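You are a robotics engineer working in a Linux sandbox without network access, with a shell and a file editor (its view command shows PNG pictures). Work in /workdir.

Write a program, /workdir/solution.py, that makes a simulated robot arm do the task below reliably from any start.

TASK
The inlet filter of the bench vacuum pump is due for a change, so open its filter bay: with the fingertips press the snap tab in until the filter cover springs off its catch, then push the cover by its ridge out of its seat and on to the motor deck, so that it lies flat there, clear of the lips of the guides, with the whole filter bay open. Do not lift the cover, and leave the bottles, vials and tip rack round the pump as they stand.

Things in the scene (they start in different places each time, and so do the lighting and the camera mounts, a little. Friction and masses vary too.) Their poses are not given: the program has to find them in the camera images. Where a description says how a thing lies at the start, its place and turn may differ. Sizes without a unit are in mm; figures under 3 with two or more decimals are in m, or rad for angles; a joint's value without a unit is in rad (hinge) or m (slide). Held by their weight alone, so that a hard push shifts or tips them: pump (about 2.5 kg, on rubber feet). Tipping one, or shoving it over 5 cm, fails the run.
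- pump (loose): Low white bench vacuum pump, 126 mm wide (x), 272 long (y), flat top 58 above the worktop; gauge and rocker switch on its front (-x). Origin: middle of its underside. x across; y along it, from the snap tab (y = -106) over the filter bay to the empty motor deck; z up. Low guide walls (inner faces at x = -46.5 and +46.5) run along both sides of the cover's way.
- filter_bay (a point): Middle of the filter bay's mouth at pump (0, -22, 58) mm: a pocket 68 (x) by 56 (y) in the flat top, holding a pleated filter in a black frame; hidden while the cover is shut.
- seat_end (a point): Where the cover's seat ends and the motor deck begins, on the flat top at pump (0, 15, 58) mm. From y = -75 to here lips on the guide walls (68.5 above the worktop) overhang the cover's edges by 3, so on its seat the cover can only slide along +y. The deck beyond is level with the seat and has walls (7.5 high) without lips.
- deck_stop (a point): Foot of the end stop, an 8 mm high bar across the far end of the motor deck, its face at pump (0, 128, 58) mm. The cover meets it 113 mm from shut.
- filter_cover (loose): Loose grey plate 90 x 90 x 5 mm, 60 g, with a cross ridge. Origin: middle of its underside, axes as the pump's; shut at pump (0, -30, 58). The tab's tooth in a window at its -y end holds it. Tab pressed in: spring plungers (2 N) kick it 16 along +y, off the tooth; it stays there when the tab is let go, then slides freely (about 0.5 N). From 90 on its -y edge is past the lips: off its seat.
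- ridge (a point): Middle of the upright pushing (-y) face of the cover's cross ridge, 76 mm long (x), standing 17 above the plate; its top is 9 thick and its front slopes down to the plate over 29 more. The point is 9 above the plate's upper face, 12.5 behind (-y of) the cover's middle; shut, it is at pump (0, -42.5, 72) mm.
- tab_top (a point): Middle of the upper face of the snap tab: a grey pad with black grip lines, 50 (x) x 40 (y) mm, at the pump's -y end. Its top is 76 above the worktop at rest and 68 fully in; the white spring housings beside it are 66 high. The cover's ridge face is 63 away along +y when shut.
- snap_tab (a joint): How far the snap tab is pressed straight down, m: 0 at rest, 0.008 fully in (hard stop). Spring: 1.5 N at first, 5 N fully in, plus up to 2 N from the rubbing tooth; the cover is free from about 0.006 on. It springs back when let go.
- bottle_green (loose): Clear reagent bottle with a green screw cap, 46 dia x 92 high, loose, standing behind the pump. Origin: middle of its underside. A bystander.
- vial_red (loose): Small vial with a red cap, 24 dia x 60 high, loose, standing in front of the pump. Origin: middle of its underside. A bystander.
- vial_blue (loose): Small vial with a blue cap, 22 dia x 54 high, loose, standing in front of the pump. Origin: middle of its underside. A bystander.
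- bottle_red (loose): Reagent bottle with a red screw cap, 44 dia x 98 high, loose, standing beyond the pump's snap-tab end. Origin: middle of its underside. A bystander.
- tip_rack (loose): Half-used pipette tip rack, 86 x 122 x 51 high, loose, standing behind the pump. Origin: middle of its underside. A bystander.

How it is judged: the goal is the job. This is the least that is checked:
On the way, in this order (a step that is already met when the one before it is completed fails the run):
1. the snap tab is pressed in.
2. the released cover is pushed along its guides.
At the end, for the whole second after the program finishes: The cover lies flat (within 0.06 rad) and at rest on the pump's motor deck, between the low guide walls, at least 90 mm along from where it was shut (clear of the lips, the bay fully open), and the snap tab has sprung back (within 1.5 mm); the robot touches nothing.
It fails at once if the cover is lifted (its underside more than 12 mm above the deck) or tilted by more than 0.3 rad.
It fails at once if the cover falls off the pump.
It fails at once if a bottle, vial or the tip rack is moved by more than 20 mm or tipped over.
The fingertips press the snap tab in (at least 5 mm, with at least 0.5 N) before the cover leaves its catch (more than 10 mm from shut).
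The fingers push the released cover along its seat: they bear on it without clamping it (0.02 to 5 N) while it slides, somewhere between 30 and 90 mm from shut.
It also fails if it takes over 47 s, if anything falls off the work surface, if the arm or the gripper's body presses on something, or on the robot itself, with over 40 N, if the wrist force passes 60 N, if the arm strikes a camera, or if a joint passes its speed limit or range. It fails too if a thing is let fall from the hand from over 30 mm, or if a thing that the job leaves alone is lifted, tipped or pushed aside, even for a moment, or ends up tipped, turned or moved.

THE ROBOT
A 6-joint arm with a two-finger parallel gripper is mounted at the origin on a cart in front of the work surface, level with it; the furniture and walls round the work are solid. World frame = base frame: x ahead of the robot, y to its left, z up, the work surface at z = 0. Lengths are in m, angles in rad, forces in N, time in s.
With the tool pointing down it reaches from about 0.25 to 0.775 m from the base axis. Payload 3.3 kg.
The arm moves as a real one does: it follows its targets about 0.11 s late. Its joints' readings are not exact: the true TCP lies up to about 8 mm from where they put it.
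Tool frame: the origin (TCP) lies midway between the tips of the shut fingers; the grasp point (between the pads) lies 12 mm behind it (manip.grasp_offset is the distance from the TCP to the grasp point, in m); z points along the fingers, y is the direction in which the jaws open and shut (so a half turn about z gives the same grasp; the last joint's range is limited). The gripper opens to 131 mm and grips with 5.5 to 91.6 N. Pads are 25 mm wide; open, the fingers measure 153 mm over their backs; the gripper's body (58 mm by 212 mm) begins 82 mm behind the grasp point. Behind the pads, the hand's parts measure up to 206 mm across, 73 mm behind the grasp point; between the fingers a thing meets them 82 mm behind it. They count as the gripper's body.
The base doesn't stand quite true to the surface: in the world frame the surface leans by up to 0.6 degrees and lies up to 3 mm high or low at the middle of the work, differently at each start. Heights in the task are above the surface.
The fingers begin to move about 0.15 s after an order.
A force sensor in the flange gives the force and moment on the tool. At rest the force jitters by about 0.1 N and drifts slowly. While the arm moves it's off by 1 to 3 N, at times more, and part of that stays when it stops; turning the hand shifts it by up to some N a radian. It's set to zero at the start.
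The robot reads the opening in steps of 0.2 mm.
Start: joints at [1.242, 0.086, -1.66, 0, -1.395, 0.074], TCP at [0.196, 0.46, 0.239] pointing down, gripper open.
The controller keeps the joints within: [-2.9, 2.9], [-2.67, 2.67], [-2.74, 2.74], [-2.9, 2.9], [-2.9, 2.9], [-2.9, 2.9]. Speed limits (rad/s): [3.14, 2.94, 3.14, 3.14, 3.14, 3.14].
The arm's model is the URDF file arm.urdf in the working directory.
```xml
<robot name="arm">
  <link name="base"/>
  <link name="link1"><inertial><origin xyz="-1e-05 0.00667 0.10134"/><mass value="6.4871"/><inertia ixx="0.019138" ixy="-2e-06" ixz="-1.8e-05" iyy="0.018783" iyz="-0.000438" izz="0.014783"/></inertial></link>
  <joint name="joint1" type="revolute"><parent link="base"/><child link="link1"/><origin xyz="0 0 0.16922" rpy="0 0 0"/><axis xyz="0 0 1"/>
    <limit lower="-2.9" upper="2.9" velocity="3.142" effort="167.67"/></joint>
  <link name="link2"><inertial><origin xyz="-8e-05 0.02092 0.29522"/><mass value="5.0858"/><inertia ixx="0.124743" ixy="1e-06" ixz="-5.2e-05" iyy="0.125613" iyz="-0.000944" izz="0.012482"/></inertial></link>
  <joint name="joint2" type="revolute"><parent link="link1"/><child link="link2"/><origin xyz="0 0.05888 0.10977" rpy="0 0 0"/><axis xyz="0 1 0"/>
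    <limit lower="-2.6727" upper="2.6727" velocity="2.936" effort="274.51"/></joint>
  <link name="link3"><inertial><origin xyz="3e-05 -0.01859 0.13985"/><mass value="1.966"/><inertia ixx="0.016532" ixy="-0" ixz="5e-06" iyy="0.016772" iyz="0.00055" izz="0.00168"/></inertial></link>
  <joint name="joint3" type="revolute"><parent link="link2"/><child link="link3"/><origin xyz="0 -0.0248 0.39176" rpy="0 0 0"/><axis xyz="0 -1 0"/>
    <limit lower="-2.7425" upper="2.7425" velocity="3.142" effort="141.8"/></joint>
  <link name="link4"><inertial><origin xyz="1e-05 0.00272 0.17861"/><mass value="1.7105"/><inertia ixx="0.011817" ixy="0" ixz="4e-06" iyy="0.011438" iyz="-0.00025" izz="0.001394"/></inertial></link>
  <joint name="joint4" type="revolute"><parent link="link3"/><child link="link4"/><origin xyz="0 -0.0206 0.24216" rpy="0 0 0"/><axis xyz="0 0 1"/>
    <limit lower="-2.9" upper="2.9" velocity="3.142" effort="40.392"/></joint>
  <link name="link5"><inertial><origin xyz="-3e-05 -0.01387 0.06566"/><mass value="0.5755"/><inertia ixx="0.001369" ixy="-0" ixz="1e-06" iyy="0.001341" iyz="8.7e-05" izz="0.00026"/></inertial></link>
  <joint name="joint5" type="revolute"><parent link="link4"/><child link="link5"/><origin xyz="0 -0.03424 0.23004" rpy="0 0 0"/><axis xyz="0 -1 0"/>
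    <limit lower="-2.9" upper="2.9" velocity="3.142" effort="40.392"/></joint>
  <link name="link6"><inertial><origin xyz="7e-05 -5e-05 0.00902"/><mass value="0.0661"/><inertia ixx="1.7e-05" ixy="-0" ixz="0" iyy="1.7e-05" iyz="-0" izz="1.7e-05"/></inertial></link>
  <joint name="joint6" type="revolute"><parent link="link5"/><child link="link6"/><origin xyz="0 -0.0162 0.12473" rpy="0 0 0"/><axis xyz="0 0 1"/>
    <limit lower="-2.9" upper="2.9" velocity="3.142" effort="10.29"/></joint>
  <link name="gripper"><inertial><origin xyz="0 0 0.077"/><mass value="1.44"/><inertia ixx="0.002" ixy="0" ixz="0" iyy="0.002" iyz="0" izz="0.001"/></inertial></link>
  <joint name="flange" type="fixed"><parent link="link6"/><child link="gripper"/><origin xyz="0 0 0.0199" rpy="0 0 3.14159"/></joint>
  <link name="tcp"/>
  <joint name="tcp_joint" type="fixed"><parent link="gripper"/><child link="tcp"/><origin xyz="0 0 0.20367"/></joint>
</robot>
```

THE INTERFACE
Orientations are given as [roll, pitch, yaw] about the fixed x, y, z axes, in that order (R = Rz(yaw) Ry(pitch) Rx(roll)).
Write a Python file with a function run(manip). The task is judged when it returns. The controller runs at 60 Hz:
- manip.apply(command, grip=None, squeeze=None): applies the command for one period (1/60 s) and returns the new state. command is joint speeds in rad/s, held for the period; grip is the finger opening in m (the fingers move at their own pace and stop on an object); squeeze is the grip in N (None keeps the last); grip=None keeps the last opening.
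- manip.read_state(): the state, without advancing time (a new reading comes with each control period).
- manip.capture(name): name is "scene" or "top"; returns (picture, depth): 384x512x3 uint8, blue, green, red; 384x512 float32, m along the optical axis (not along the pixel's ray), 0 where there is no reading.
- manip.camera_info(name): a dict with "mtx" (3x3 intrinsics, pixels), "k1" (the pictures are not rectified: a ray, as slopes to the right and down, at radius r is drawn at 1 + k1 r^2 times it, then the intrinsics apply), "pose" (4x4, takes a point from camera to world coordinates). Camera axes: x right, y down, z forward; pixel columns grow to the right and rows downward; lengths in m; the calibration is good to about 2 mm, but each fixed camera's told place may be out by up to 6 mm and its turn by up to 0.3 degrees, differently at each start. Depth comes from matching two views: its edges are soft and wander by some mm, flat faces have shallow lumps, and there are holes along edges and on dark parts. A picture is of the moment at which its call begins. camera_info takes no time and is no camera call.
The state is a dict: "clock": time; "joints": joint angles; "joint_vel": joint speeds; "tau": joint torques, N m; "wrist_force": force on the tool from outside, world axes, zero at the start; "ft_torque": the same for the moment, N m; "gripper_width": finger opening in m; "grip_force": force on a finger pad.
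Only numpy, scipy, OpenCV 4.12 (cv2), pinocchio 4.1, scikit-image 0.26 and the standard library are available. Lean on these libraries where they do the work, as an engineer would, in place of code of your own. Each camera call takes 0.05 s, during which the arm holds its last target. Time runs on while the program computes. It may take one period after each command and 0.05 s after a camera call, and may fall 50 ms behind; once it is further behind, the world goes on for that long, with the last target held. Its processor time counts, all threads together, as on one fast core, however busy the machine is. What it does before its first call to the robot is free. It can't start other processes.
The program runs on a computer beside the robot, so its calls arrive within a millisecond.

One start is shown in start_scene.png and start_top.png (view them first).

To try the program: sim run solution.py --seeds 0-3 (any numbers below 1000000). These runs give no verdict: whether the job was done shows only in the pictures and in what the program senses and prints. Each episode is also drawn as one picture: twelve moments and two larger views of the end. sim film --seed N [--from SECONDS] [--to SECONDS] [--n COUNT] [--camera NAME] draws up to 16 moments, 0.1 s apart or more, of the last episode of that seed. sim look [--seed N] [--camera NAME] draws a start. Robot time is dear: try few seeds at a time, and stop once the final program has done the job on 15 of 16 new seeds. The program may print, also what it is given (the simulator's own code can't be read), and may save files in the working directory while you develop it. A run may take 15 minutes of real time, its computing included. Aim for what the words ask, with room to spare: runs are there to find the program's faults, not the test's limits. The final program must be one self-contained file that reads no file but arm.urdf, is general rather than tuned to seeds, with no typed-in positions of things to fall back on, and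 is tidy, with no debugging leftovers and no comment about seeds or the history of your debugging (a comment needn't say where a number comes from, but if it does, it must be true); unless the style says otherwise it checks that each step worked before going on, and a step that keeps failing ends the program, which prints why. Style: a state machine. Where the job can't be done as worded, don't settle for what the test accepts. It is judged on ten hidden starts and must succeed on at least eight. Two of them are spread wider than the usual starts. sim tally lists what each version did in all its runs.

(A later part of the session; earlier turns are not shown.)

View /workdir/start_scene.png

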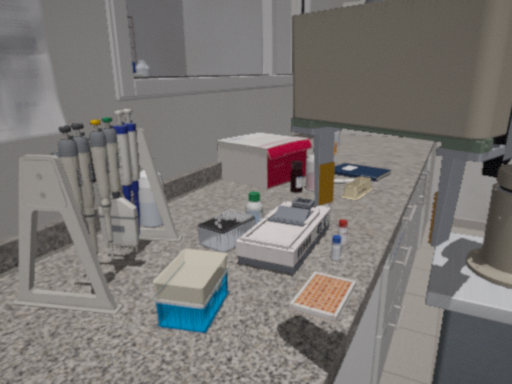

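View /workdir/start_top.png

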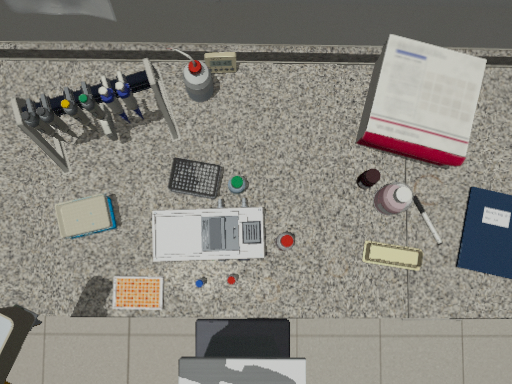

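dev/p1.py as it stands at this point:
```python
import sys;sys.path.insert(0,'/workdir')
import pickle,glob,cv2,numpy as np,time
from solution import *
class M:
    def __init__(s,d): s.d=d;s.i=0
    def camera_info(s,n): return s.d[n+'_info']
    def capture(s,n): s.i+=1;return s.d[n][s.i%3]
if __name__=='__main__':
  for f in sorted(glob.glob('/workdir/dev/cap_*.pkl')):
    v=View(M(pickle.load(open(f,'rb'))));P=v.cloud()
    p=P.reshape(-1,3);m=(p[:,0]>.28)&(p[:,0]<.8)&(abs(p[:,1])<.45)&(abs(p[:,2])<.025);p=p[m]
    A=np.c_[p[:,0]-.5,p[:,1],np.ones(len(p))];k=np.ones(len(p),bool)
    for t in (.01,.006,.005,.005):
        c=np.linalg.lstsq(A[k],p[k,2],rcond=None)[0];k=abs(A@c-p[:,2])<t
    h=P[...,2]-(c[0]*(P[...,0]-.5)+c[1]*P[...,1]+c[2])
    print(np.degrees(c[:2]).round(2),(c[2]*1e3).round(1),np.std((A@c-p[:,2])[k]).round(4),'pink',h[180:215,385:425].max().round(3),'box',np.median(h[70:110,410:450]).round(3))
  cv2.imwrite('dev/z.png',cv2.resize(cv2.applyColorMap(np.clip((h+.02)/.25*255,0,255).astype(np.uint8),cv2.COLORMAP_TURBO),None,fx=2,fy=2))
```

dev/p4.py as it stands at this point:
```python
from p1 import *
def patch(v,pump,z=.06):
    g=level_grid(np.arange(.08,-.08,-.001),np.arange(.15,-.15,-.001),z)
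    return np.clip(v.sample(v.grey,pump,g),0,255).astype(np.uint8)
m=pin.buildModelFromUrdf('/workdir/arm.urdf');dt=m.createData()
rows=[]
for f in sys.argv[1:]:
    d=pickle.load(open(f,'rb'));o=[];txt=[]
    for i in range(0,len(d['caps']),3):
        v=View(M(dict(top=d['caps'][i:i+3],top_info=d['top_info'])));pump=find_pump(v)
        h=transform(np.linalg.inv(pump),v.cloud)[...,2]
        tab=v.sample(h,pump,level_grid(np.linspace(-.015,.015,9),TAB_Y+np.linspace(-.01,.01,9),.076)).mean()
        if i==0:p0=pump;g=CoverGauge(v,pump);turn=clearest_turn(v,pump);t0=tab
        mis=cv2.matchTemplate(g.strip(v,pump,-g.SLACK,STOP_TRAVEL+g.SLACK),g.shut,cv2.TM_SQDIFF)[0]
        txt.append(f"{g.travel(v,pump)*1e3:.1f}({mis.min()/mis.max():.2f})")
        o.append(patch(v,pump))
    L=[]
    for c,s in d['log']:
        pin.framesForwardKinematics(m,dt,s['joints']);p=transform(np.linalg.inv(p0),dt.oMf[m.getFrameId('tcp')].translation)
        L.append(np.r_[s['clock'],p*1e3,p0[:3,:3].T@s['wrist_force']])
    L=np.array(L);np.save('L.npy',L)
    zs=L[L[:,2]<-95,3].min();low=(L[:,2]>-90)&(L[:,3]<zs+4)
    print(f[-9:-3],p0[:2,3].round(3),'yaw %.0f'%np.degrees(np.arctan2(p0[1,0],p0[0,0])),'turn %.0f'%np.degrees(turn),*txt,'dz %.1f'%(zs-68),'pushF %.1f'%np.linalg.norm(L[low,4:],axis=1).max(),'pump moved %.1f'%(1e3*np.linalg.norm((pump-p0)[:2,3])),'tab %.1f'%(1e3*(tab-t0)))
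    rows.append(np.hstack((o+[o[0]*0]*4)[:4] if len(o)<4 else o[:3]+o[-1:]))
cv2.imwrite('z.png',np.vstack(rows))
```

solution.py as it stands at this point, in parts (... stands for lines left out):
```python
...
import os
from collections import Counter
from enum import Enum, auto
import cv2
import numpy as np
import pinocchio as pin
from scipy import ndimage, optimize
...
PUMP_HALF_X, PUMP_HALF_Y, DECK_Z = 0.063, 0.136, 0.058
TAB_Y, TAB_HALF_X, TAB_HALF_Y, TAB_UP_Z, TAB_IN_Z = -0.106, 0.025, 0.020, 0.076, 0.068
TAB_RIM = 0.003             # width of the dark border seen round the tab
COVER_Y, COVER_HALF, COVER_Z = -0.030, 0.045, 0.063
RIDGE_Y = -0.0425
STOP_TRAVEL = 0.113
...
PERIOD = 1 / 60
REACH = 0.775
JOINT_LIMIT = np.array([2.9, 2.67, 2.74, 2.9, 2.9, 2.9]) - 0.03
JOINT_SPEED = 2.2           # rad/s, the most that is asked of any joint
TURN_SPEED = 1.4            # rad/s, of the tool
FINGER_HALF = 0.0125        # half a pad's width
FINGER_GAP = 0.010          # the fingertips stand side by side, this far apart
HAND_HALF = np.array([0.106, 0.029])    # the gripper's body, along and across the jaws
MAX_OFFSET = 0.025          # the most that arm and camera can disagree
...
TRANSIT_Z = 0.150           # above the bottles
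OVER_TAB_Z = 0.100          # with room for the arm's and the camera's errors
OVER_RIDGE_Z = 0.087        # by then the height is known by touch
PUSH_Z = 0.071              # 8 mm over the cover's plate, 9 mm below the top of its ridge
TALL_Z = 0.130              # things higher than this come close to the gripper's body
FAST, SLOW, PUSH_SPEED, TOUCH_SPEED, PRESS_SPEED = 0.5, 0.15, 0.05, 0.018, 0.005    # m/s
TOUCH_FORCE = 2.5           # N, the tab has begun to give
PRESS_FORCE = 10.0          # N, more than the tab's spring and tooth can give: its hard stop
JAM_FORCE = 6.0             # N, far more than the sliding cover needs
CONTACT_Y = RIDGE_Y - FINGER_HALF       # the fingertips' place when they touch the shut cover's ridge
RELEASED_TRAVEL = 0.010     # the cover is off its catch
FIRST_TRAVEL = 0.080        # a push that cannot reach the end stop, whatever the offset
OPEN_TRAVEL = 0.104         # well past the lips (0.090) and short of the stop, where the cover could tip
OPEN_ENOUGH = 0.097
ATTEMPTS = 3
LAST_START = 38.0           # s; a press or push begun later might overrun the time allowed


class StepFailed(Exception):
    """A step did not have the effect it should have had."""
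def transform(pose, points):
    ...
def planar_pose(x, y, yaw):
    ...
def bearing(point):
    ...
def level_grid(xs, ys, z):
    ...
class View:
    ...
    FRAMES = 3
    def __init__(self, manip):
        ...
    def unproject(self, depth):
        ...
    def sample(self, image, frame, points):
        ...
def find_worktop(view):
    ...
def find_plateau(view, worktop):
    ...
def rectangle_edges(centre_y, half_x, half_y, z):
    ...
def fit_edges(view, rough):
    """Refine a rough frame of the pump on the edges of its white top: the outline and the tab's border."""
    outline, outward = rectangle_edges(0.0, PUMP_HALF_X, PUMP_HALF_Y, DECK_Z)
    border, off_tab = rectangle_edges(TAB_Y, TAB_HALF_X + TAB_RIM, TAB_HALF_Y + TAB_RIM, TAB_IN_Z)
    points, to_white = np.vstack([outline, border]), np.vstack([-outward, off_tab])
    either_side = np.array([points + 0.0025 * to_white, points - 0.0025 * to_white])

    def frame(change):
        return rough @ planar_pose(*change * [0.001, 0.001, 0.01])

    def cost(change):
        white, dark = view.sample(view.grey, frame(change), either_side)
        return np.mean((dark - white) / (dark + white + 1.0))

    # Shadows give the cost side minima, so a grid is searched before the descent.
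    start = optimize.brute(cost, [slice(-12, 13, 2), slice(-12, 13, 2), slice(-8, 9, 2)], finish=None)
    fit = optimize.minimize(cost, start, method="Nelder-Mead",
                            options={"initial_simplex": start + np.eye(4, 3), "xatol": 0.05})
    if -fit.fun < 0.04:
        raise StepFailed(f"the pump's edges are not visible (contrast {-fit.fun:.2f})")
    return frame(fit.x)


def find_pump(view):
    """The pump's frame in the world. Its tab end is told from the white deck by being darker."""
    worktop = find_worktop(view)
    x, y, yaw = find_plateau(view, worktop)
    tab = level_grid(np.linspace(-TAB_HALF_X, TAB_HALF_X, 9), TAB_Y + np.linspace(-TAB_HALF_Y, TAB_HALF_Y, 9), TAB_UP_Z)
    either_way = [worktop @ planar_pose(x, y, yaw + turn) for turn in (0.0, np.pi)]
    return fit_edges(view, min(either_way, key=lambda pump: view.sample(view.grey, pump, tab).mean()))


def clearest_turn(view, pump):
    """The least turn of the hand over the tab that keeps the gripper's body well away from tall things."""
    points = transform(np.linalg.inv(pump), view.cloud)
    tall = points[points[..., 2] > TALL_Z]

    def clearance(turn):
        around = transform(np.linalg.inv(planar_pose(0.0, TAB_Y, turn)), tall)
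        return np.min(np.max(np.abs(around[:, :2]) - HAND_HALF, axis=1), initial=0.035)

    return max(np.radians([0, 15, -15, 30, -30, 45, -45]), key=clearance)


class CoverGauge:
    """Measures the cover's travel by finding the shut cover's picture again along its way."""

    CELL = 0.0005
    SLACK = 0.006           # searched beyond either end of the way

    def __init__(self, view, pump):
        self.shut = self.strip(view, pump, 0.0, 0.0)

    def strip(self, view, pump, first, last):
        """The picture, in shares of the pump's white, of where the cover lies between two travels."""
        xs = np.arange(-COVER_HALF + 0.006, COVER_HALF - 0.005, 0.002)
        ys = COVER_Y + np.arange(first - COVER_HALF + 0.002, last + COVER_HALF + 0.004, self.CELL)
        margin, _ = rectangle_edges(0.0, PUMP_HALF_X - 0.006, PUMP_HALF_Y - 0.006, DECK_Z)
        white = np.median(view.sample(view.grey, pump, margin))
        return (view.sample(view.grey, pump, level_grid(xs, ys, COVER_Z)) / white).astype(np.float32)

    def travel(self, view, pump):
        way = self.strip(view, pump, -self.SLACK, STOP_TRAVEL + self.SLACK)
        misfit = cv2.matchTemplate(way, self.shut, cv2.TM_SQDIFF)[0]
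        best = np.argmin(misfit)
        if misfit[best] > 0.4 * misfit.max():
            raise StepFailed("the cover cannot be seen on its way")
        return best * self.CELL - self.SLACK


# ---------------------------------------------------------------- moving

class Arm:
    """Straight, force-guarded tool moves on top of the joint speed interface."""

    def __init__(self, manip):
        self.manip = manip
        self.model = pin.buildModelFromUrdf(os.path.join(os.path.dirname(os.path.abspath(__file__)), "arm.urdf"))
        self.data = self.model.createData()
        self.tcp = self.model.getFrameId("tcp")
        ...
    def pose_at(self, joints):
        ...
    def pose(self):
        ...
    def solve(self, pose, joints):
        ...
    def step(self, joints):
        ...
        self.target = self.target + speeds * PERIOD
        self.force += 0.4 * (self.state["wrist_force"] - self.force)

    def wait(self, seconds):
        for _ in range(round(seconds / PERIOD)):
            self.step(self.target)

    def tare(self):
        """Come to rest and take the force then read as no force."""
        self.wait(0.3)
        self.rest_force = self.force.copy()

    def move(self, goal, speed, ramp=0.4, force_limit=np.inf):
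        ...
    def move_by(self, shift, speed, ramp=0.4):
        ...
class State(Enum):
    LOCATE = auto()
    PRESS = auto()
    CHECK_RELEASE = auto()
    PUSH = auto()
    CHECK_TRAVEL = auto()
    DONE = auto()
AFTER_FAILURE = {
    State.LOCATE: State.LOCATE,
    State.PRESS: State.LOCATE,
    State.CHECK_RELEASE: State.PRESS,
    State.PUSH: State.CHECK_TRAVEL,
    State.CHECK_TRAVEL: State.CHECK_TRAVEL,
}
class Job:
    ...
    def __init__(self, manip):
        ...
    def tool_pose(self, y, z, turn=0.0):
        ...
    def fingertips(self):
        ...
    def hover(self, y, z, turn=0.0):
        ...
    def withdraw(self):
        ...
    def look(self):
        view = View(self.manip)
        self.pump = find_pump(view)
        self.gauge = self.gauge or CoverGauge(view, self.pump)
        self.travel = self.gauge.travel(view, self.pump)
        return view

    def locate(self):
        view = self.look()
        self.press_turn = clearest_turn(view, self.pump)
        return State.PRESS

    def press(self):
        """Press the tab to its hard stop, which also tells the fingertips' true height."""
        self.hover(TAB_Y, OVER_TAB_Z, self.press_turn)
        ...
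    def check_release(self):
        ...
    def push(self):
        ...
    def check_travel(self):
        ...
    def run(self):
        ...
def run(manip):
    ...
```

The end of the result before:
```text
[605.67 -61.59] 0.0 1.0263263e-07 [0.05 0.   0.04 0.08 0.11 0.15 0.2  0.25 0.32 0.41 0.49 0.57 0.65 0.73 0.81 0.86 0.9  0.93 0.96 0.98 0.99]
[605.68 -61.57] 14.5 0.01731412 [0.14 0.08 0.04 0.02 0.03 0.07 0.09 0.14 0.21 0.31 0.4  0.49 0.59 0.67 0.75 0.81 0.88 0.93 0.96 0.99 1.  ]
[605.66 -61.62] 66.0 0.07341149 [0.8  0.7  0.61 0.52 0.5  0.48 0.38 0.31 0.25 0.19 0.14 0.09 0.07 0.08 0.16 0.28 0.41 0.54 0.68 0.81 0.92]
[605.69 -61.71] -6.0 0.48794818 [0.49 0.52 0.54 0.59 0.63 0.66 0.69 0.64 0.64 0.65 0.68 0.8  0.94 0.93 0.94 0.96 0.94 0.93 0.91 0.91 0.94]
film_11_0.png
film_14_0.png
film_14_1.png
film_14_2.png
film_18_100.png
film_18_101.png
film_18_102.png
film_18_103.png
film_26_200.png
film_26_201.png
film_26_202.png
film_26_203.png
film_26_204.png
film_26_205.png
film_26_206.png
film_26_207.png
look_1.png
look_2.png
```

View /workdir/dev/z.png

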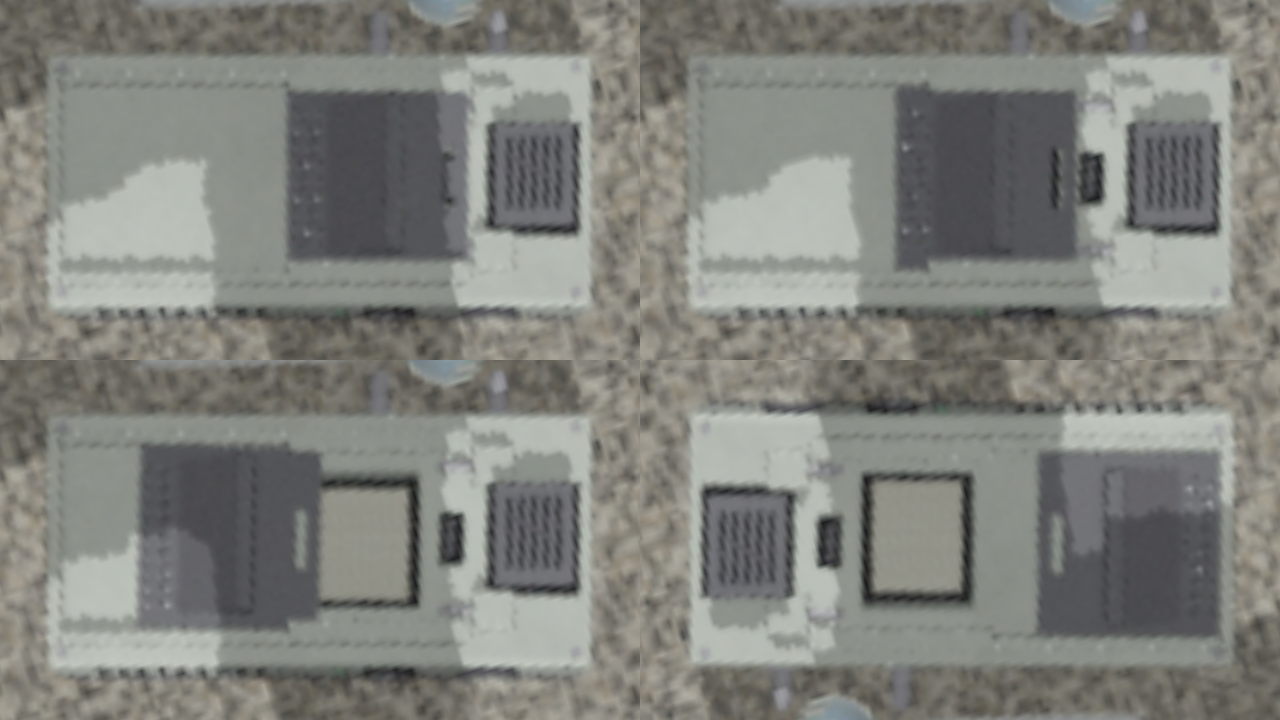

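```bash
cd /workdir; python3 - <<'E'
s=open('solution.py').read()
def r(a,b):
    global s
    assert s.count(a)==1,a
    s=s.replace(a,b)
r('''    """Refine a rough frame of the pump on the edges of its white top: the outline and the tab's border."""
''','''    """Refine a rough frame of the pump on its outline and the tab's dark border. Returns (frame, contrast)."""
''')
r('''    if -fit.fun < 0.04:
        raise StepFailed(f"the pump's edges are not visible (contrast {-fit.fun:.2f})")
    return frame(fit.x)
''','''    return frame(fit.x), -fit.fun
''')
a=s.index("def find_pump(view):");b=s.index("def clearest_turn")
s=s[:a]+'''def find_pump(view, last_seen=None):
    """The pump's frame in the world, near where it was last seen or else anywhere, either way round."""
    guesses = [last_seen]
    if last_seen is None:
        worktop = find_worktop(view)
        x, y, yaw = find_plateau(view, worktop)
        guesses = [worktop @ planar_pose(x, y, yaw + turn) for turn in (0.0, np.pi)]
    pump, contrast = max((fit_edges(view, guess) for guess in guesses), key=lambda fit: fit[1])
    if contrast < 0.04:
        raise StepFailed(f"the pump's edges are not visible (contrast {contrast:.2f})")
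    return pump


'''+s[b:]
a=s.index("class CoverGauge:");b=s.index("# ---------------------------------------------------------------- moving")
s=s[:a]+'''class CoverGauge:
    """Measures the cover's travel by how much of the white deck it has darkened.

    Each picture is divided by one of the bare deck, so that shadows lying on the pump cancel out.
    """

    CELL = 0.0005
    DARK = 0.92             # the deck counts as covered below this share of its first brightness

    def __init__(self, view, pump):
        self.travels = np.arange(0.0, STOP_TRAVEL + 0.005, self.CELL)
        self.deck = level_grid(np.arange(-0.038, 0.039, 0.002), COVER_Y + COVER_HALF + self.travels, COVER_Z)
        self.margin, _ = rectangle_edges(0.0, PUMP_HALF_X - 0.006, PUMP_HALF_Y - 0.006, DECK_Z)
        self.bare = view.sample(view.grey, pump, self.deck)
        self.white = view.sample(view.grey, pump, self.margin)

    def travel(self, view, pump):
        exposure = np.median(view.sample(view.grey, pump, self.margin) / self.white)
        shade = np.median(view.sample(view.grey, pump, self.deck) / self.bare, axis=0) / exposure
        behind_edge = self.travels[:, None] - self.travels
        covered = (behind_edge > 0) & (behind_edge <= 2 * COVER_HALF)
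        agreement = np.mean(covered == (shade < self.DARK), axis=1)
        if agreement.max() < 0.8:
            raise StepFailed("the cover cannot be made out on the deck")
        near_edge = np.abs(self.travels - self.travels[np.argmax(agreement)]) < 0.005
        slope = ndimage.gaussian_filter1d(shade, 0.0015 / self.CELL, order=1)
        return self.travels[near_edge][np.argmax(slope[near_edge])]


'''+s[b:]
r("self.pump = find_pump(view)","self.pump = find_pump(view, self.pump)")
r('''    def locate(self):
''','''    def locate(self):
        self.arm.set_fingers()
''')
r('''    def tare(self):''','''    def set_fingers(self):
        """Wait until the fingers have come together."""
        deadline = self.state["clock"] + 3.0
        while self.state["gripper_width"] > FINGER_GAP + 0.003:
            if self.state["clock"] > deadline:
                raise StepFailed("the fingers do not close")
            self.step(self.target)

    def tare(self):''')
open('solution.py','w').write(s)
E
cd dev; python3 - <<'E'
s=open('p4.py').read()
s=s.replace("pump=find_pump(v)","pump=find_pump(v,pump if i else None)")
s=s.replace("        mis=cv2.matchTemplate(g.strip(v,pump,-g.SLACK,STOP_TRAVEL+g.SLACK),g.shut,cv2.TM_SQDIFF)[0]\n","""        tr=g.travel(v,pump);sh=np.median(v.sample(v.grey,pump,g.deck)/g.bare,axis=0);k=(g.travels<tr-.004)&(g.travels>tr-.08);k2=g.travels>tr+.006
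""")
s=s.replace('''f"{g.travel(v,pump)*1e3:.1f}({mis.min()/mis.max():.2f})"''','''f"{tr*1e3:.1f}({sh[k].max(initial=0):.2f}|{sh[k2].min(initial=1):.2f})"''')
s=s.replace("        o.append(patch(v,pump))","        a=patch(v,pump);e=int(round(135-tr*1e3));a[:25,e]=0;a[-25:,e]=0;o.append(a)")
s=s.replace("if i==0:p0=pump;","if i==0:p0=pump;txt.append('c%.2f/%.2f'%tuple(fit_edges(v,pump@planar_pose(0,0,t))[1] for t in (0,np.pi)));")
open('p4.py','w').write(s)
E
python3 p4.py old/log_17992199*.pk old/log_17992201*.pk old/log_17992200*.pk; python3 p4.py log_*.pk
```

View /workdir/dev/z.png

```text
64.578 [ 0.507 -0.044] yaw 26 turn 0 c0.29/0.22 0.0(0.00|1.00) 17.5(0.95|1.00) 83.5(0.63|1.00) 105.0(0.63|1.00) dz -4.6 pushF 4.4 pump moved 0.0 tab 1.3
65.180 [ 0.492 -0.045] yaw -28 turn 0 c0.26/0.20 0.0(0.00|1.00) 16.5(0.82|1.00) 78.0(0.87|1.00) 104.5(0.62|1.00) dz 0.5 pushF 1.6 pump moved 0.0 tab 0.3
69.718 [ 0.479 -0.033] yaw -23 turn 0 c0.27/0.22 0.0(0.00|1.00) 17.0(0.89|1.00) 80.0(0.85|1.00) 110.5(0.66|0.99) dz 1.0 pushF 17.9 pump moved 0.7 tab -1.0
08.837 [ 0.631 -0.108] yaw -26 turn 15 c0.24/0.18 0.0(0.00|1.00) 16.5(0.88|1.00) 65.5(0.88|1.00) 105.0(0.68|0.99) dz 1.9 pushF 1.5 pump moved 0.1 tab -0.1
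87.358 [0.45  0.046] yaw 21 turn 0 c0.23/0.17 0.0(0.00|1.00) 17.0(0.91|1.00) 85.5(0.74|1.00) 105.0(0.74|1.00) dz 6.7 pushF 2.3 pump moved 0.0 tab 0.9
89.204 [ 0.429 -0.027] yaw -12 turn 0 c0.26/0.20 0.0(0.00|1.00) 17.0(0.87|1.00) 81.0(0.82|1.00) 105.0(0.72|1.00) dz -4.4 pushF 1.4 pump moved 0.0 tab -0.9
89.714 [ 0.558 -0.026] yaw 5 turn 0 c0.27/0.20 0.0(0.00|1.00) 18.0(0.95|1.00) 75.0(0.98|1.00) 105.5(0.71|1.00) dz -1.8 pushF 3.2 pump moved 0.0 tab 1.0
47.920 [ 0.625 -0.031] yaw 5 turn 0 c0.25/0.19 0.0(0.00|1.00) 18.0(0.95|1.00) 77.5(1.01|1.00) 106.5(0.80|1.00) dz 4.2 pushF 1.6 pump moved 0.0 tab 1.0
54.883 [0.522 0.025] yaw 11 turn 0 c0.31/0.23 0.0(0.00|1.00) 18.0(0.87|1.00) 73.0(0.91|1.00) 105.0(0.62|1.00) dz -6.0 pushF 2.2 pump moved 0.0 tab -0.1
63.848 [0.493 0.087] yaw -15 turn 0 c0.30/0.24 0.0(0.00|1.00) 17.5(0.82|0.98) 84.0(0.58|0.99) 105.0(0.58|0.99) dz 4.6 pushF 1.6 pump moved 0.3 tab 1.7
69.286 [0.556 0.058] yaw -13 turn 0 c0.23/0.17 0.0(0.00|1.00) 17.5(0.91|1.00) 70.5(0.95|1.00) 105.5(0.73|1.00) dz 1.4 pushF 1.6 pump moved 0.0 tab -2.0
32.089 [0.563 0.057] yaw -16 turn 0 c0.25/0.19 0.0(0.00|1.00) 18.0(0.93|1.00) 75.5(0.95|1.00) 106.0(0.69|1.00) dz 12.2 pushF 1.4 pump moved 0.0 tab -0.7
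61.146 [0.479 0.027] yaw 4 turn 0 c0.32/0.25 0.0(0.00|1.00) 18.5(1.01|1.00) 75.5(1.02|1.00) 106.5(0.66|1.00) dz -8.9 pushF 1.7 pump moved 0.0 tab 0.1
68.015 [ 0.484 -0.08 ] yaw -10 turn 0 c0.25/0.19 0.0(0.00|1.00) 19.5(0.98|1.00) 75.5(0.99|1.00) 108.5(0.64|1.00) dz 1.2 pushF 1.2 pump moved 0.0 tab 0.8
74.058 [ 0.606 -0.062] yaw -18 turn 0 c0.22/0.15 0.0(0.00|1.00) 17.5(0.89|1.00) 75.5(0.91|1.00) 114.0(0.65|1.00) 114.0(0.63|1.00) 114.0(0.63|1.00) dz 3.7 pushF 1.3 pump moved 0.0 tab 1.3
```

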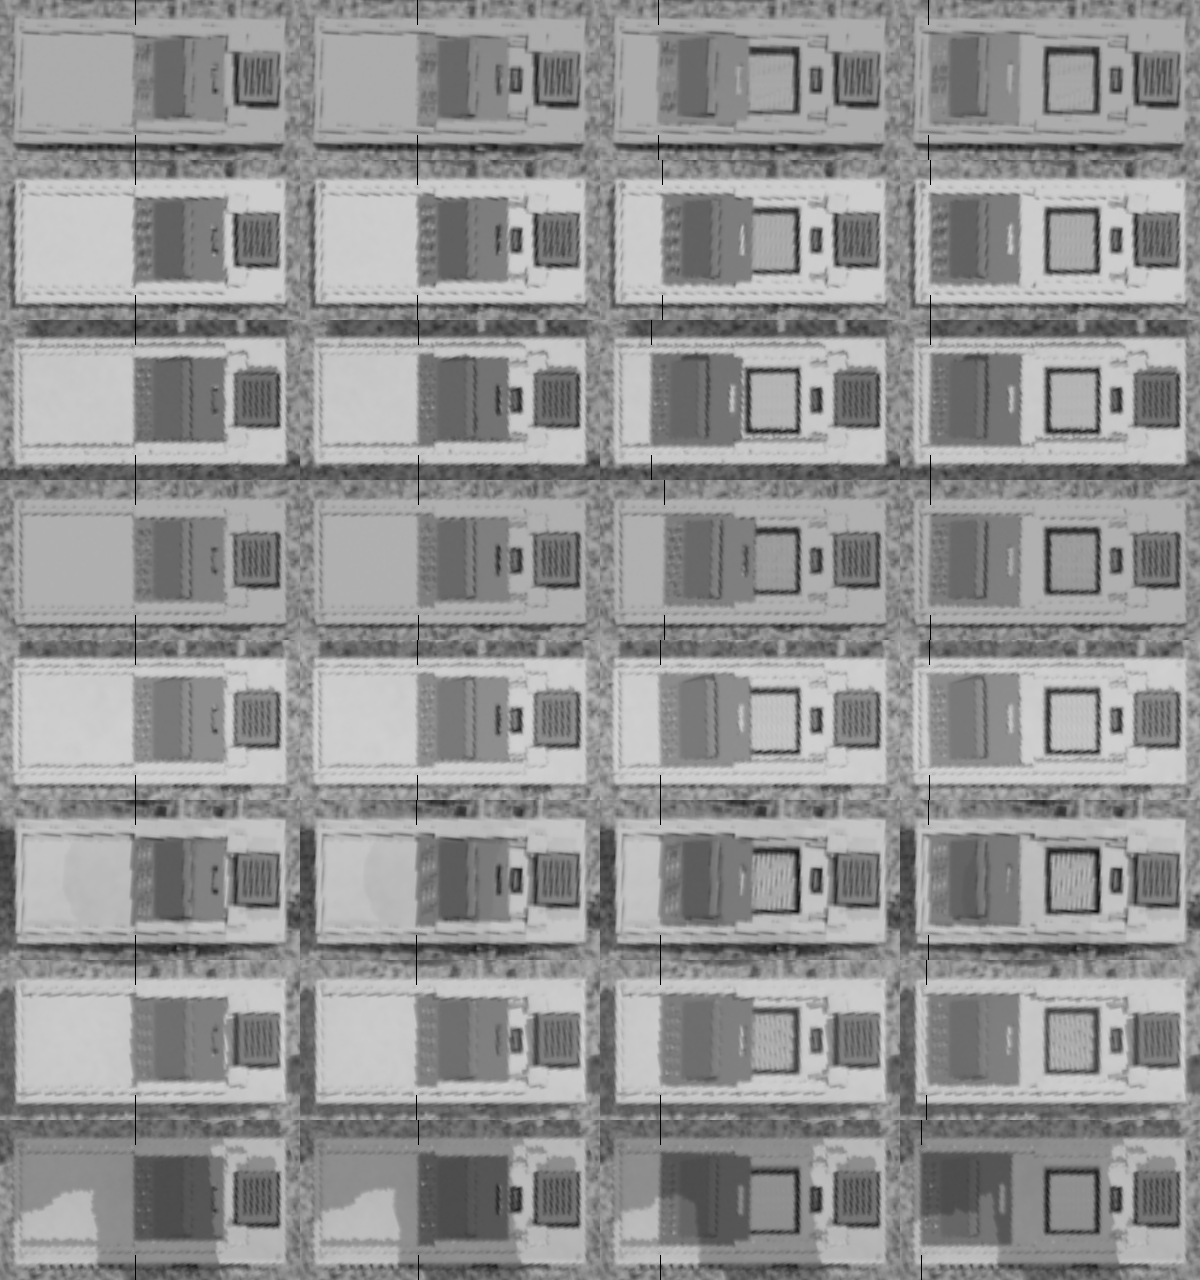

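```bash
cd /workdir; sed -i 's/^OPEN_TRAVEL = 0.104 /OPEN_TRAVEL = 0.105 /; s/^OPEN_ENOUGH = 0.097$/OPEN_ENOUGH = 0.099         # leaves room for the cover'"'"'s own shadow, which can add a few mm to a reading/' solution.py; cd dev; cat > b.py <<'E'
from p1 import *
for f in sorted(glob.glob('log_*.pk')+glob.glob('old/log_179922*.pk')):
    d=pickle.load(open(f,'rb'));a,b=(View(M(dict(top=c,top_info=d['top_info']))) for c in (d['caps'][:3],d['caps'][-3:]))
    p=find_pump(a);P=transform(np.linalg.inv(p),a.cloud)
    k=(np.linalg.norm(P[...,:2],axis=-1)<.33)&((abs(P[...,0])>.07)|(abs(P[...,1])>.143))&(P[...,2]>.025)
    e=abs(a.grey-b.grey)[k];print(f[-9:-3],k.sum(),e.max().round(1),(e>10).sum())
E
python3 b.py; cd ..; sim run solution.py --seeds 300-307
```

```text
47.920 14295 22.0 8
54.883 4901 33.7 10
63.848 6121 18.4 10
69.286 7772 25.3 6
32.089 7666 25.1 12
61.146 3447 21.4 8
68.015 4419 11.1 1
74.058 9138 21.9 11
87.358 3118 20.1 7
89.204 2863 33.1 9
89.714 5333 15.0 6
08.837 16364 18.1 5
seed 300: ran (29.62 s, 0.87 s of it while the program computed)
  peaks (forces smoothed over 0.04 s; joint_speed as a share of its limit): {'wrist_N': 13.76, 'joint_speed': 0.43}
  printed:
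    The filter bay is open: the cover lies 106 mm from shut.
seed 301: ran (30.55 s, 0.85 s of it while the program computed)
  peaks (forces smoothed over 0.04 s; joint_speed as a share of its limit): {'wrist_N': 13.47, 'joint_speed': 0.39}
  printed:
    The filter bay is open: the cover lies 105 mm from shut.
seed 302: ran (28.82 s, 0.83 s of it while the program computed)
  peaks (forces smoothed over 0.04 s; joint_speed as a share of its limit): {'wrist_N': 14.66, 'joint_speed': 0.54}
  printed:
    The filter bay is open: the cover lies 106 mm from shut.
seed 303: ran (29.41 s, 0.79 s of it while the program computed)
  peaks (forces smoothed over 0.04 s; joint_speed as a share of its limit): {'wrist_N': 12.99, 'joint_speed': 0.43}
  printed:
    The filter bay is open: the cover lies 106 mm from shut.
seed 304: ran (28.57 s, 0.83 s of it while the program computed)
  peaks (forces smoothed over 0.04 s; joint_speed as a share of its limit): {'wrist_N': 14.14, 'joint_speed': 0.57}
  printed:
    The filter bay is open: the cover lies 105 mm from shut.
seed 305: ran (27.74 s, 0.79 s of it while the program computed)
  peaks (forces smoothed over 0.04 s; joint_speed as a share of its limit): {'wrist_N': 14.88, 'joint_speed': 0.55}
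  printed:
    The filter bay is open: the cover lies 105 mm from shut.
seed 306: ran (28.05 s, 0.7 s of it while the program computed)
  peaks (forces smoothed over 0.04 s; joint_speed as a share of its limit): {'wrist_N': 14.13, 'joint_speed': 0.56}
  printed:
    The filter bay is open: the cover lies 105 mm from shut.
seed 307: ran (28.69 s, 0.89 s of it while the program computed)
  peaks (forces smoothed over 0.04 s; joint_speed as a share of its limit): {'wrist_N': 14.39, 'joint_speed': 0.47}
  printed:
    The filter bay is open: the cover lies 105 mm from shut.
seed 300 drawn, picture: /workdir/pics/film_34_300.png
seed 301 drawn, picture: /workdir/pics/film_34_301.png
seed 302 drawn, picture: /workdir/pics/film_34_302.png
seed 303 drawn, picture: /workdir/pics/film_34_303.png
seed 304 drawn, picture: /workdir/pics/film_34_304.png
seed 305 drawn, picture: /workdir/pics/film_34_305.png
seed 306 drawn, picture: /workdir/pics/film_34_306.png
seed 307 drawn, picture: /workdir/pics/film_34_307.png
8 run
```

```bash
cd /workdir; sim run solution.py --seeds 308-315 | grep -v drawn; cd dev; cat > b2.py <<'E'
from p1 import *
o=[]
for f in sorted(glob.glob('log_*.pk'))[:6]:
    d=pickle.load(open(f,'rb'));a,b=(View(M(dict(top=c,top_info=d['top_info']))) for c in (d['caps'][:3],d['caps'][-3:]))
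    im=np.dstack([a.grey]*3)*.6;im[abs(a.grey-b.grey)>8]=(0,0,255);o.append(im[110:310,150:420].astype(np.uint8))
cv2.imwrite('z.png',cv2.resize(np.vstack([np.hstack(o[:3]),np.hstack(o[3:])]),None,fx=2,fy=2,interpolation=0))
fs=sorted(glob.glob('../pics/film_*_3??.png'),key=lambda f:f[-7:])
o=[cv2.imread(f)[675+150:675+390,150:500] for f in fs]
cv2.imwrite('ends.png',np.vstack([np.hstack(o[i:i+4]) for i in range(0,16,4)]))
E
python3 b2.py
```

View /workdir/dev/z.png

View /workdir/dev/ends.png

```text
seed 308: ran (28.05 s, 0.88 s of it while the program computed)
  peaks (forces smoothed over 0.04 s; joint_speed as a share of its limit): {'wrist_N': 14.72, 'joint_speed': 0.52}
  printed:
    The filter bay is open: the cover lies 106 mm from shut.
seed 309: ran (29.81 s, 0.79 s of it while the program computed)
  peaks (forces smoothed over 0.04 s; joint_speed as a share of its limit): {'wrist_N': 13.89, 'joint_speed': 0.53}
  printed:
    The filter bay is open: the cover lies 105 mm from shut.
seed 310: ran (29.32 s, 0.87 s of it while the program computed)
  peaks (forces smoothed over 0.04 s; joint_speed as a share of its limit): {'wrist_N': 13.4, 'joint_speed': 0.54}
  printed:
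    The filter bay is open: the cover lies 104 mm from shut.
seed 311: ran (29.93 s, 0.87 s of it while the program computed)
  peaks (forces smoothed over 0.04 s; joint_speed as a share of its limit): {'wrist_N': 12.81, 'joint_speed': 0.59}
  printed:
    The filter bay is open: the cover lies 105 mm from shut.
seed 312: ran (29.34 s, 0.97 s of it while the program computed)
  peaks (forces smoothed over 0.04 s; joint_speed as a share of its limit): {'wrist_N': 14.91, 'joint_speed': 0.44}
  printed:
    The filter bay is open: the cover lies 106 mm from shut.
seed 313: ran (29.79 s, 0.89 s of it while the program computed)
  peaks (forces smoothed over 0.04 s; joint_speed as a share of its limit): {'wrist_N': 13.19, 'joint_speed': 0.38}
  printed:
    The filter bay is open: the cover lies 106 mm from shut.
seed 314: ran (27.65 s, 0.92 s of it while the program computed)
  peaks (forces smoothed over 0.04 s; joint_speed as a share of its limit): {'wrist_N': 14.94, 'joint_speed': 0.54}
  printed:
    The filter bay is open: the cover lies 105 mm from shut.
seed 315: ran (29.83 s, 0.77 s of it while the program computed)
  peaks (forces smoothed over 0.04 s; joint_speed as a share of its limit): {'wrist_N': 13.9, 'joint_speed': 0.56}
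  printed:
    The filter bay is open: the cover lies 106 mm from shut.
8 run
```

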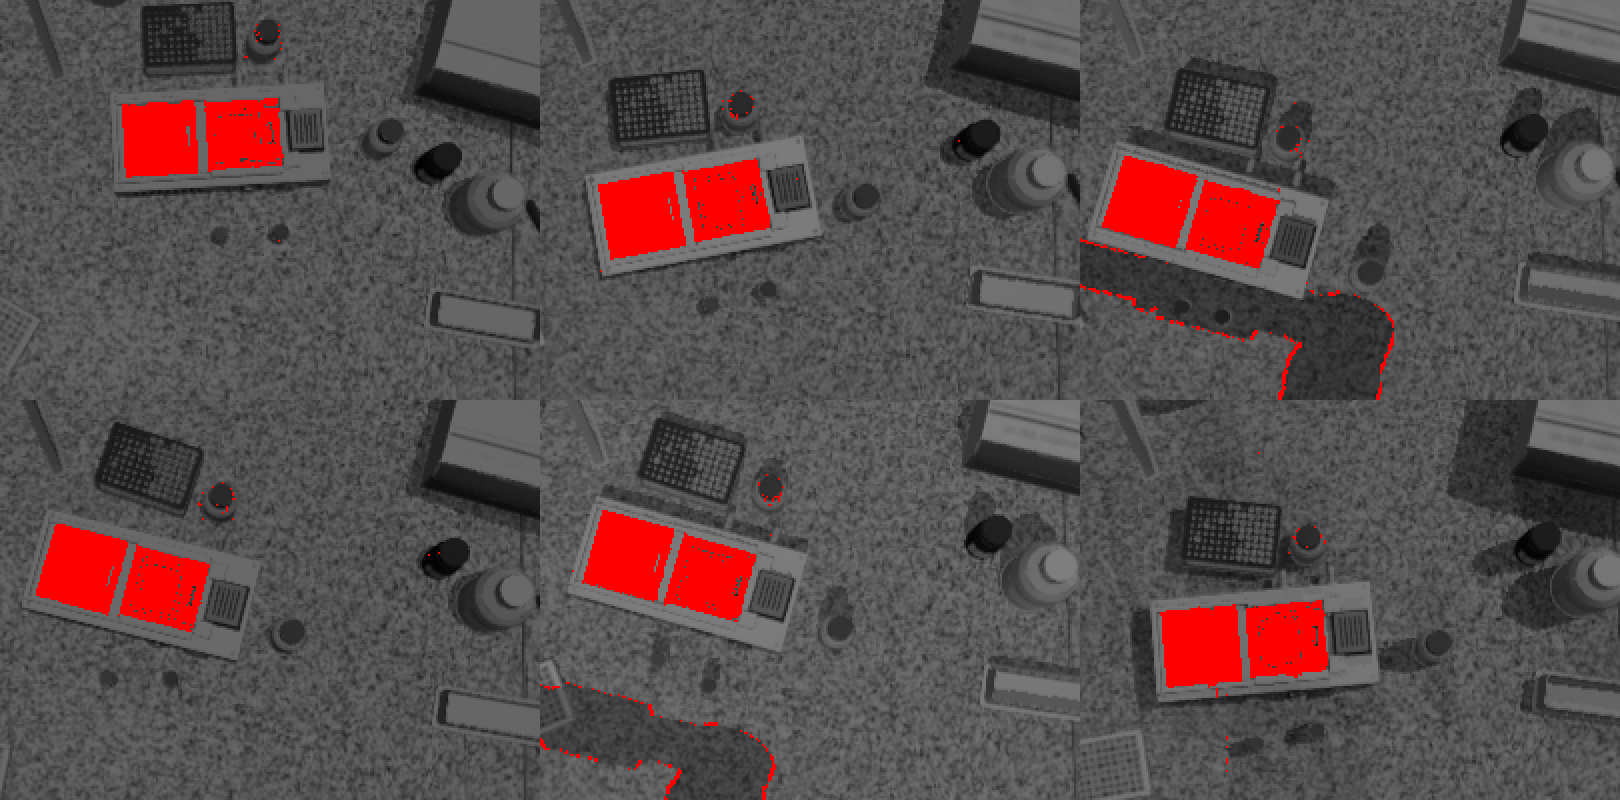

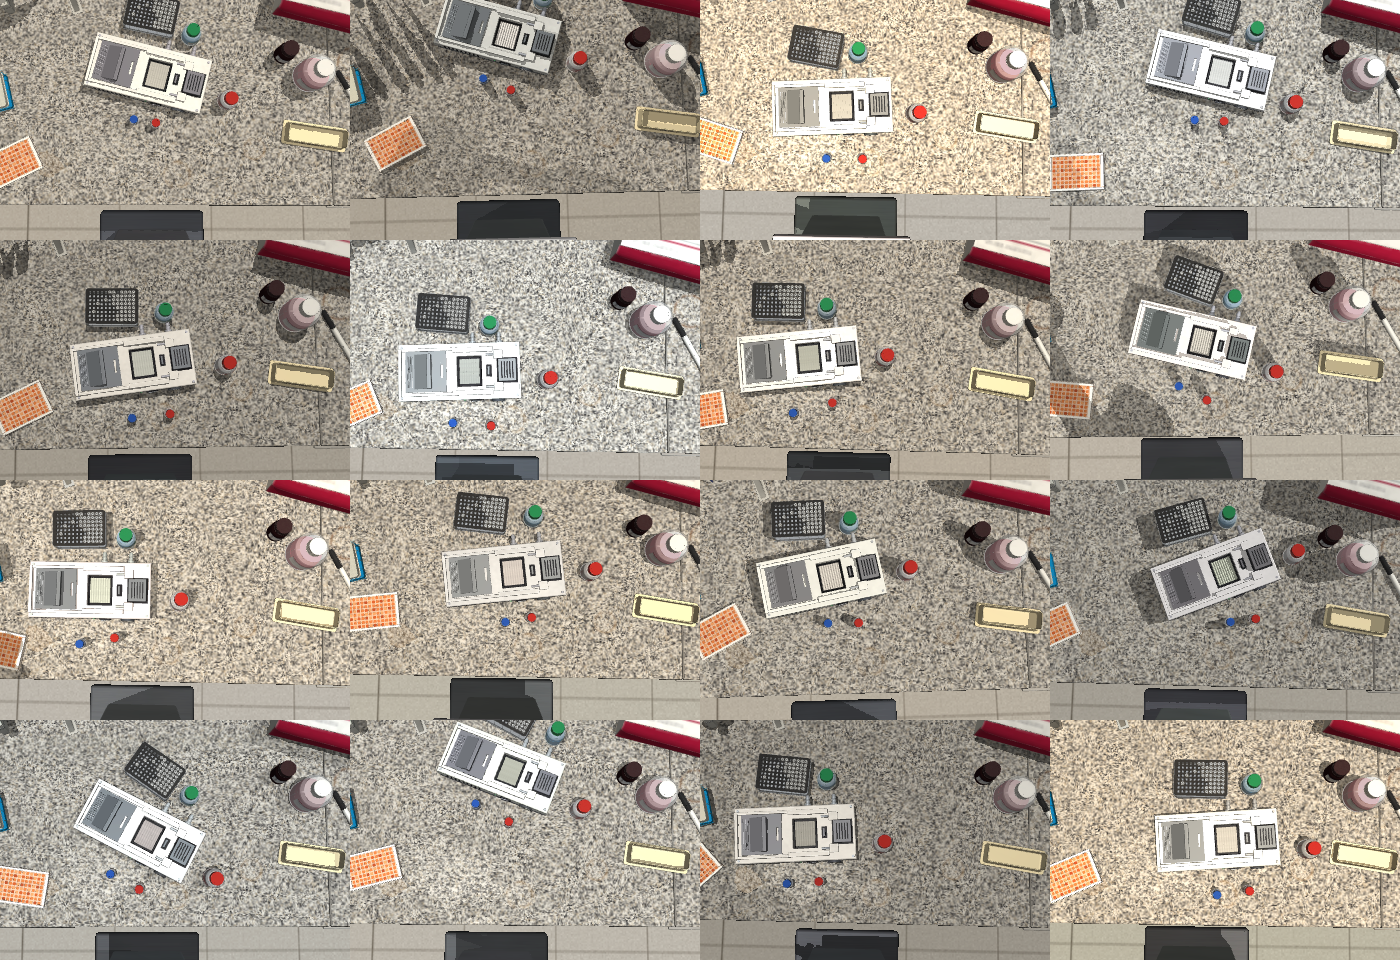

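```bash
cd /workdir/dev; cat > b3.py <<'E'
from p1 import *
def c(im):
    f=im.astype(float);w=np.clip(f[...,1]-f[...,2]-25,0,40);w[:,:190]=0;w[:110]=0;w[:,400:]=0
    return np.array(ndimage.center_of_mass(w))*2.35,f.mean(2),ndimage.binary_dilation(w>10,iterations=4)
def cmp(a,b):
    (p,g,m),(q,h,_)=c(a),c(b);return f"{np.linalg.norm(p-q):.2f}mm/{(abs(g-h)[m]>10).sum()}px"
print('idle',[cmp(d['top'][0][0],d['top'][2][0]) for d in (pickle.load(open(f,'rb')) for f in glob.glob('cap_*.pkl'))])
print('runs',[cmp(d['caps'][0][0],d['caps'][-1][0]) for d in (pickle.load(open(f,'rb')) for f in glob.glob('log_*.pk'))])
E
python3 b3.py; cd ..; sim tally; python3 -m pyflakes solution.py 2>&1 | head; sed -n 1,55p solution.py; sed -n '/^class Job/,$p' solution.py
```

```text
idle ['0.36mm/13px', '0.28mm/12px', '0.35mm/11px', '0.14mm/11px', '0.19mm/16px', '0.42mm/12px', '0.77mm/8px', '0.69mm/12px', '0.34mm/8px', '0.86mm/4px']
runs ['1.05mm/2px', '0.23mm/20px', '1.28mm/14px', '0.36mm/24px', '1.20mm/17px', '0.68mm/13px', '0.43mm/11px', '0.49mm/17px']
version 1, dev/grab.py: 10 runs, on seeds 0-9; peak wrist force 0 N, highest fall 0 mm, largest shift of a thing to be left alone 0 mm
version 2, dev/logged.py: 1 runs, on seeds 0; peak wrist force 20 N, highest fall 1 mm, largest shift of a thing to be left alone 0 mm
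version 3, dev/logged.py: 3 runs, on seeds 0-2; peak wrist force 17 N, highest fall 0 mm, largest shift of a thing to be left alone 0 mm
version 4, dev/logged.py: 4 runs, on seeds 100-103; peak wrist force 15 N, highest fall 0 mm, largest shift of a thing to be left alone 0 mm
version 5, dev/logged.py: 8 runs, on seeds 200-207; peak wrist force 14 N, highest fall 0 mm, largest shift of a thing to be left alone 0 mm
version 6, solution.py as it stands: 16 runs, on seeds 300-315; peak wrist force 15 N, highest fall 0 mm, largest shift of a thing to be left alone 0 mm
"""Open the filter bay of the bench vacuum pump: press the snap tab, then push the cover on to the deck.

The job is a state machine (see Job). The top camera finds the pump and measures how far the
cover has slid; the tab's hard stop gives the fingertips' true height by touch; and a first,
shorter push shows how far arm and camera disagree, so that the last one ends just short of the stop.
"""
import os
from collections import Counter
from enum import Enum, auto

import cv2
import numpy as np
import pinocchio as pin
from scipy import ndimage, optimize

# The pump, in its own frame (m).
PUMP_HALF_X, PUMP_HALF_Y, DECK_Z = 0.063, 0.136, 0.058
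TAB_Y, TAB_HALF_X, TAB_HALF_Y, TAB_UP_Z, TAB_IN_Z = -0.106, 0.025, 0.020, 0.076, 0.068
TAB_RIM = 0.003             # width of the dark border seen round the tab
COVER_Y, COVER_HALF, COVER_Z = -0.030, 0.045, 0.063
RIDGE_Y = -0.0425
STOP_TRAVEL = 0.113

# The robot.
PERIOD = 1 / 60
REACH = 0.775
JOINT_LIMIT = np.array([2.9, 2.67, 2.74, 2.9, 2.9, 2.9]) - 0.03
JOINT_SPEED = 2.2           # rad/s, the most that is asked of any joint
TURN_SPEED = 1.4            # rad/s, of the tool
FINGER_HALF = 0.0125        # half a pad's width
FINGER_GAP = 0.010          # the fingertips stand side by side, this far apart
HAND_HALF = np.array([0.106, 0.029])    # the gripper's body, along and across the jaws
MAX_OFFSET = 0.025          # the most that arm and camera can disagree

# The plan. Heights are of the fingertips above the worktop.
TRANSIT_Z = 0.150           # above the bottles
OVER_TAB_Z = 0.100          # with room for the arm's and the camera's errors
OVER_RIDGE_Z = 0.087        # by then the height is known by touch
PUSH_Z = 0.071              # 8 mm over the cover's plate, 9 mm below the top of its ridge
TALL_Z = 0.130              # things higher than this come close to the gripper's body
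FAST, SLOW, PUSH_SPEED, TOUCH_SPEED, PRESS_SPEED = 0.5, 0.15, 0.05, 0.018, 0.005    # m/s
TOUCH_FORCE = 2.5           # N, the tab has begun to give
PRESS_FORCE = 10.0          # N, more than the tab's spring and tooth can give: its hard stop
JAM_FORCE = 6.0             # N, far more than the sliding cover needs
CONTACT_Y = RIDGE_Y - FINGER_HALF       # the fingertips' place when they touch the shut cover's ridge
RELEASED_TRAVEL = 0.010     # the cover is off its catch
FIRST_TRAVEL = 0.080        # a push that cannot reach the end stop, whatever the offset
OPEN_TRAVEL = 0.105         # well past the lips (0.090) and short of the stop, where the cover could tip
OPEN_ENOUGH = 0.099         # leaves room for the cover's own shadow, which can add a few mm to a reading
ATTEMPTS = 3
LAST_START = 38.0           # s; a press or push begun later might overrun the time allowed


class StepFailed(Exception):
    """A step did not have the effect it should have had."""
class Job:
    """One method for each state; each returns the next state or raises StepFailed."""

    def __init__(self, manip):
        self.manip = manip
        self.arm = Arm(manip)
        self.lookout = self.arm.pose        # from here the arm hides nothing from the top camera
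        self.pump = None                    # the pump's frame, as the camera sees it
        self.gauge = None
        self.travel = 0.0                   # of the cover, as last seen
        self.press_turn = 0.0               # of the hand over the tab
        self.offset = np.zeros(3)           # the arm's reading less the camera's, along the pump's axes
        self.calibrated = False             # whether a push has given the offset along the pump
        self.run_up = 0.017                 # from fingers to ridge as they come down: at first, midway to the tab
        self.pushed_to = None               # the arm's reading along the pump at the end of a full push

    def tool_pose(self, y, z, turn=0.0):
        """Fingers down on the pump's middle line, with the jaws across the pump but for the turn."""
        # Either half turn will do. Letting the hand follow part of the base's swing keeps the last joint in range.
        swing = bearing(transform(self.pump, [0.0, TAB_Y, 0.0])) - bearing(self.lookout.translation)
        easiest = pin.rpy.rpyToMatrix(0.0, 0.0, 0.4 * swing) @ self.lookout.rotation
        choices = [self.pump[:3, :3] @ pin.rpy.rpyToMatrix(np.pi, 0.0, turn + yaw) for yaw in (np.pi / 2, -np.pi / 2)]
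        rotation = max(choices, key=lambda choice: np.trace(easiest.T @ choice))
        return pin.SE3(rotation, transform(self.pump, self.offset + [0.0, y, z]))

    def fingertips(self):
        """The arm's reading of its fingertips in the pump's frame."""
        return transform(np.linalg.inv(self.pump), self.arm.pose.translation)

    def hover(self, y, z, turn=0.0):
        self.arm.move(self.tool_pose(y, TRANSIT_Z, turn), FAST)
        self.arm.move(self.tool_pose(y, z, turn), SLOW, ramp=0.3)
        self.arm.tare()

    def withdraw(self):
        """Rise straight up from the pump and clear the camera's view."""
        self.arm.move_by([0.0, 0.0, max(TRANSIT_Z - self.arm.pose.translation[2], 0.0)], SLOW)
        self.arm.move(self.lookout, FAST)

    def look(self):
        view = View(self.manip)
        self.pump = find_pump(view, self.pump)
        self.gauge = self.gauge or CoverGauge(view, self.pump)
        self.travel = self.gauge.travel(view, self.pump)
        return view

    def locate(self):
        self.arm.set_fingers()
        view = self.look()
        self.press_turn = clearest_turn(view, self.pump)
        return State.PRESS

    def press(self):
        """Press the tab to its hard stop, which also tells the fingertips' true height."""
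        self.hover(TAB_Y, OVER_TAB_Z, self.press_turn)
        deepest = self.tool_pose(TAB_Y, TAB_IN_Z - MAX_OFFSET, self.press_turn)
        self.arm.move(deepest, TOUCH_SPEED, 0.1, TOUCH_FORCE)
        if self.arm.move(deepest, PRESS_SPEED, 0.1, PRESS_FORCE):
            raise StepFailed("the fingertips did not meet the tab's stop")
        self.arm.wait(0.4)
        offset = self.fingertips()[2] - TAB_IN_Z
        if abs(offset) > MAX_OFFSET:
            raise StepFailed(f"the fingertips were stopped {1000 * offset:.0f} mm from the tab's stop")
        self.offset[2] = offset
        self.arm.move_by([0.0, 0.0, TAB_UP_Z - TAB_IN_Z], PUSH_SPEED, ramp=0.2)
        self.withdraw()
        return State.CHECK_RELEASE

    def check_release(self):
        self.look()
        if self.travel < RELEASED_TRAVEL:
            raise StepFailed("the cover is still on its catch")
        return State.PUSH

    def push(self):
        """Come down behind the ridge and push it along the pump."""
        start = CONTACT_Y + self.travel - self.run_up
        if self.calibrated:
            end, speed = CONTACT_Y + OPEN_TRAVEL, PUSH_SPEED / 2
        else:
            end, speed = CONTACT_Y + max(FIRST_TRAVEL, self.travel + 0.005), PUSH_SPEED
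        self.hover(start, OVER_RIDGE_Z)
        if not self.arm.move(self.tool_pose(start, PUSH_Z), TOUCH_SPEED, 0.1, JAM_FORCE):
            self.run_up += 0.008
            raise StepFailed("the fingers did not get down behind the ridge")
        self.arm.tare()
        slid = self.arm.move(self.tool_pose(end, PUSH_Z), speed, 0.3, JAM_FORCE)
        if slid:
            self.arm.wait(0.3)
            self.pushed_to = self.fingertips()[1]
        self.arm.move_by(-0.006 * self.pump[:3, 1], PUSH_SPEED, ramp=0.2)
        if not slid:
            raise StepFailed("the cover jammed")
        self.withdraw()
        return State.CHECK_TRAVEL

    def check_travel(self):
        """See how far the cover went, and learn from that where the fingertips really were."""
        self.look()
        if self.travel >= OPEN_ENOUGH:
            return State.DONE
        if self.pushed_to is not None:
            offset, self.pushed_to = self.pushed_to - (CONTACT_Y + self.travel), None
            if abs(offset) > MAX_OFFSET:
                raise StepFailed(f"the cover lies {1000 * offset:.0f} mm short of where it was pushed")
            self.offset[1], self.calibrated, self.run_up = offset, True, 0.010
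        return State.PUSH

    def run(self):
        state, failures = State.LOCATE, Counter()
        while state is not State.DONE:
            if state in (State.PRESS, State.PUSH) and self.arm.state["clock"] > LAST_START:
                print(f"Giving up: no time left to {state.name}; the cover is {1000 * self.travel:.0f} mm from shut.")
                return
            try:
                state = getattr(self, state.name.lower())()
            except StepFailed as failure:
                print(f"{state.name} failed: {failure}.")
                failures[state] += 1
                self.withdraw()
                if failures[state] >= ATTEMPTS:
                    print(f"Giving up: {state.name} failed {ATTEMPTS} times.")
                    return
                state = AFTER_FAILURE[state]
        print(f"The filter bay is open: the cover lies {1000 * self.travel:.0f} mm from shut.")


def run(manip):
    Job(manip).run()
```

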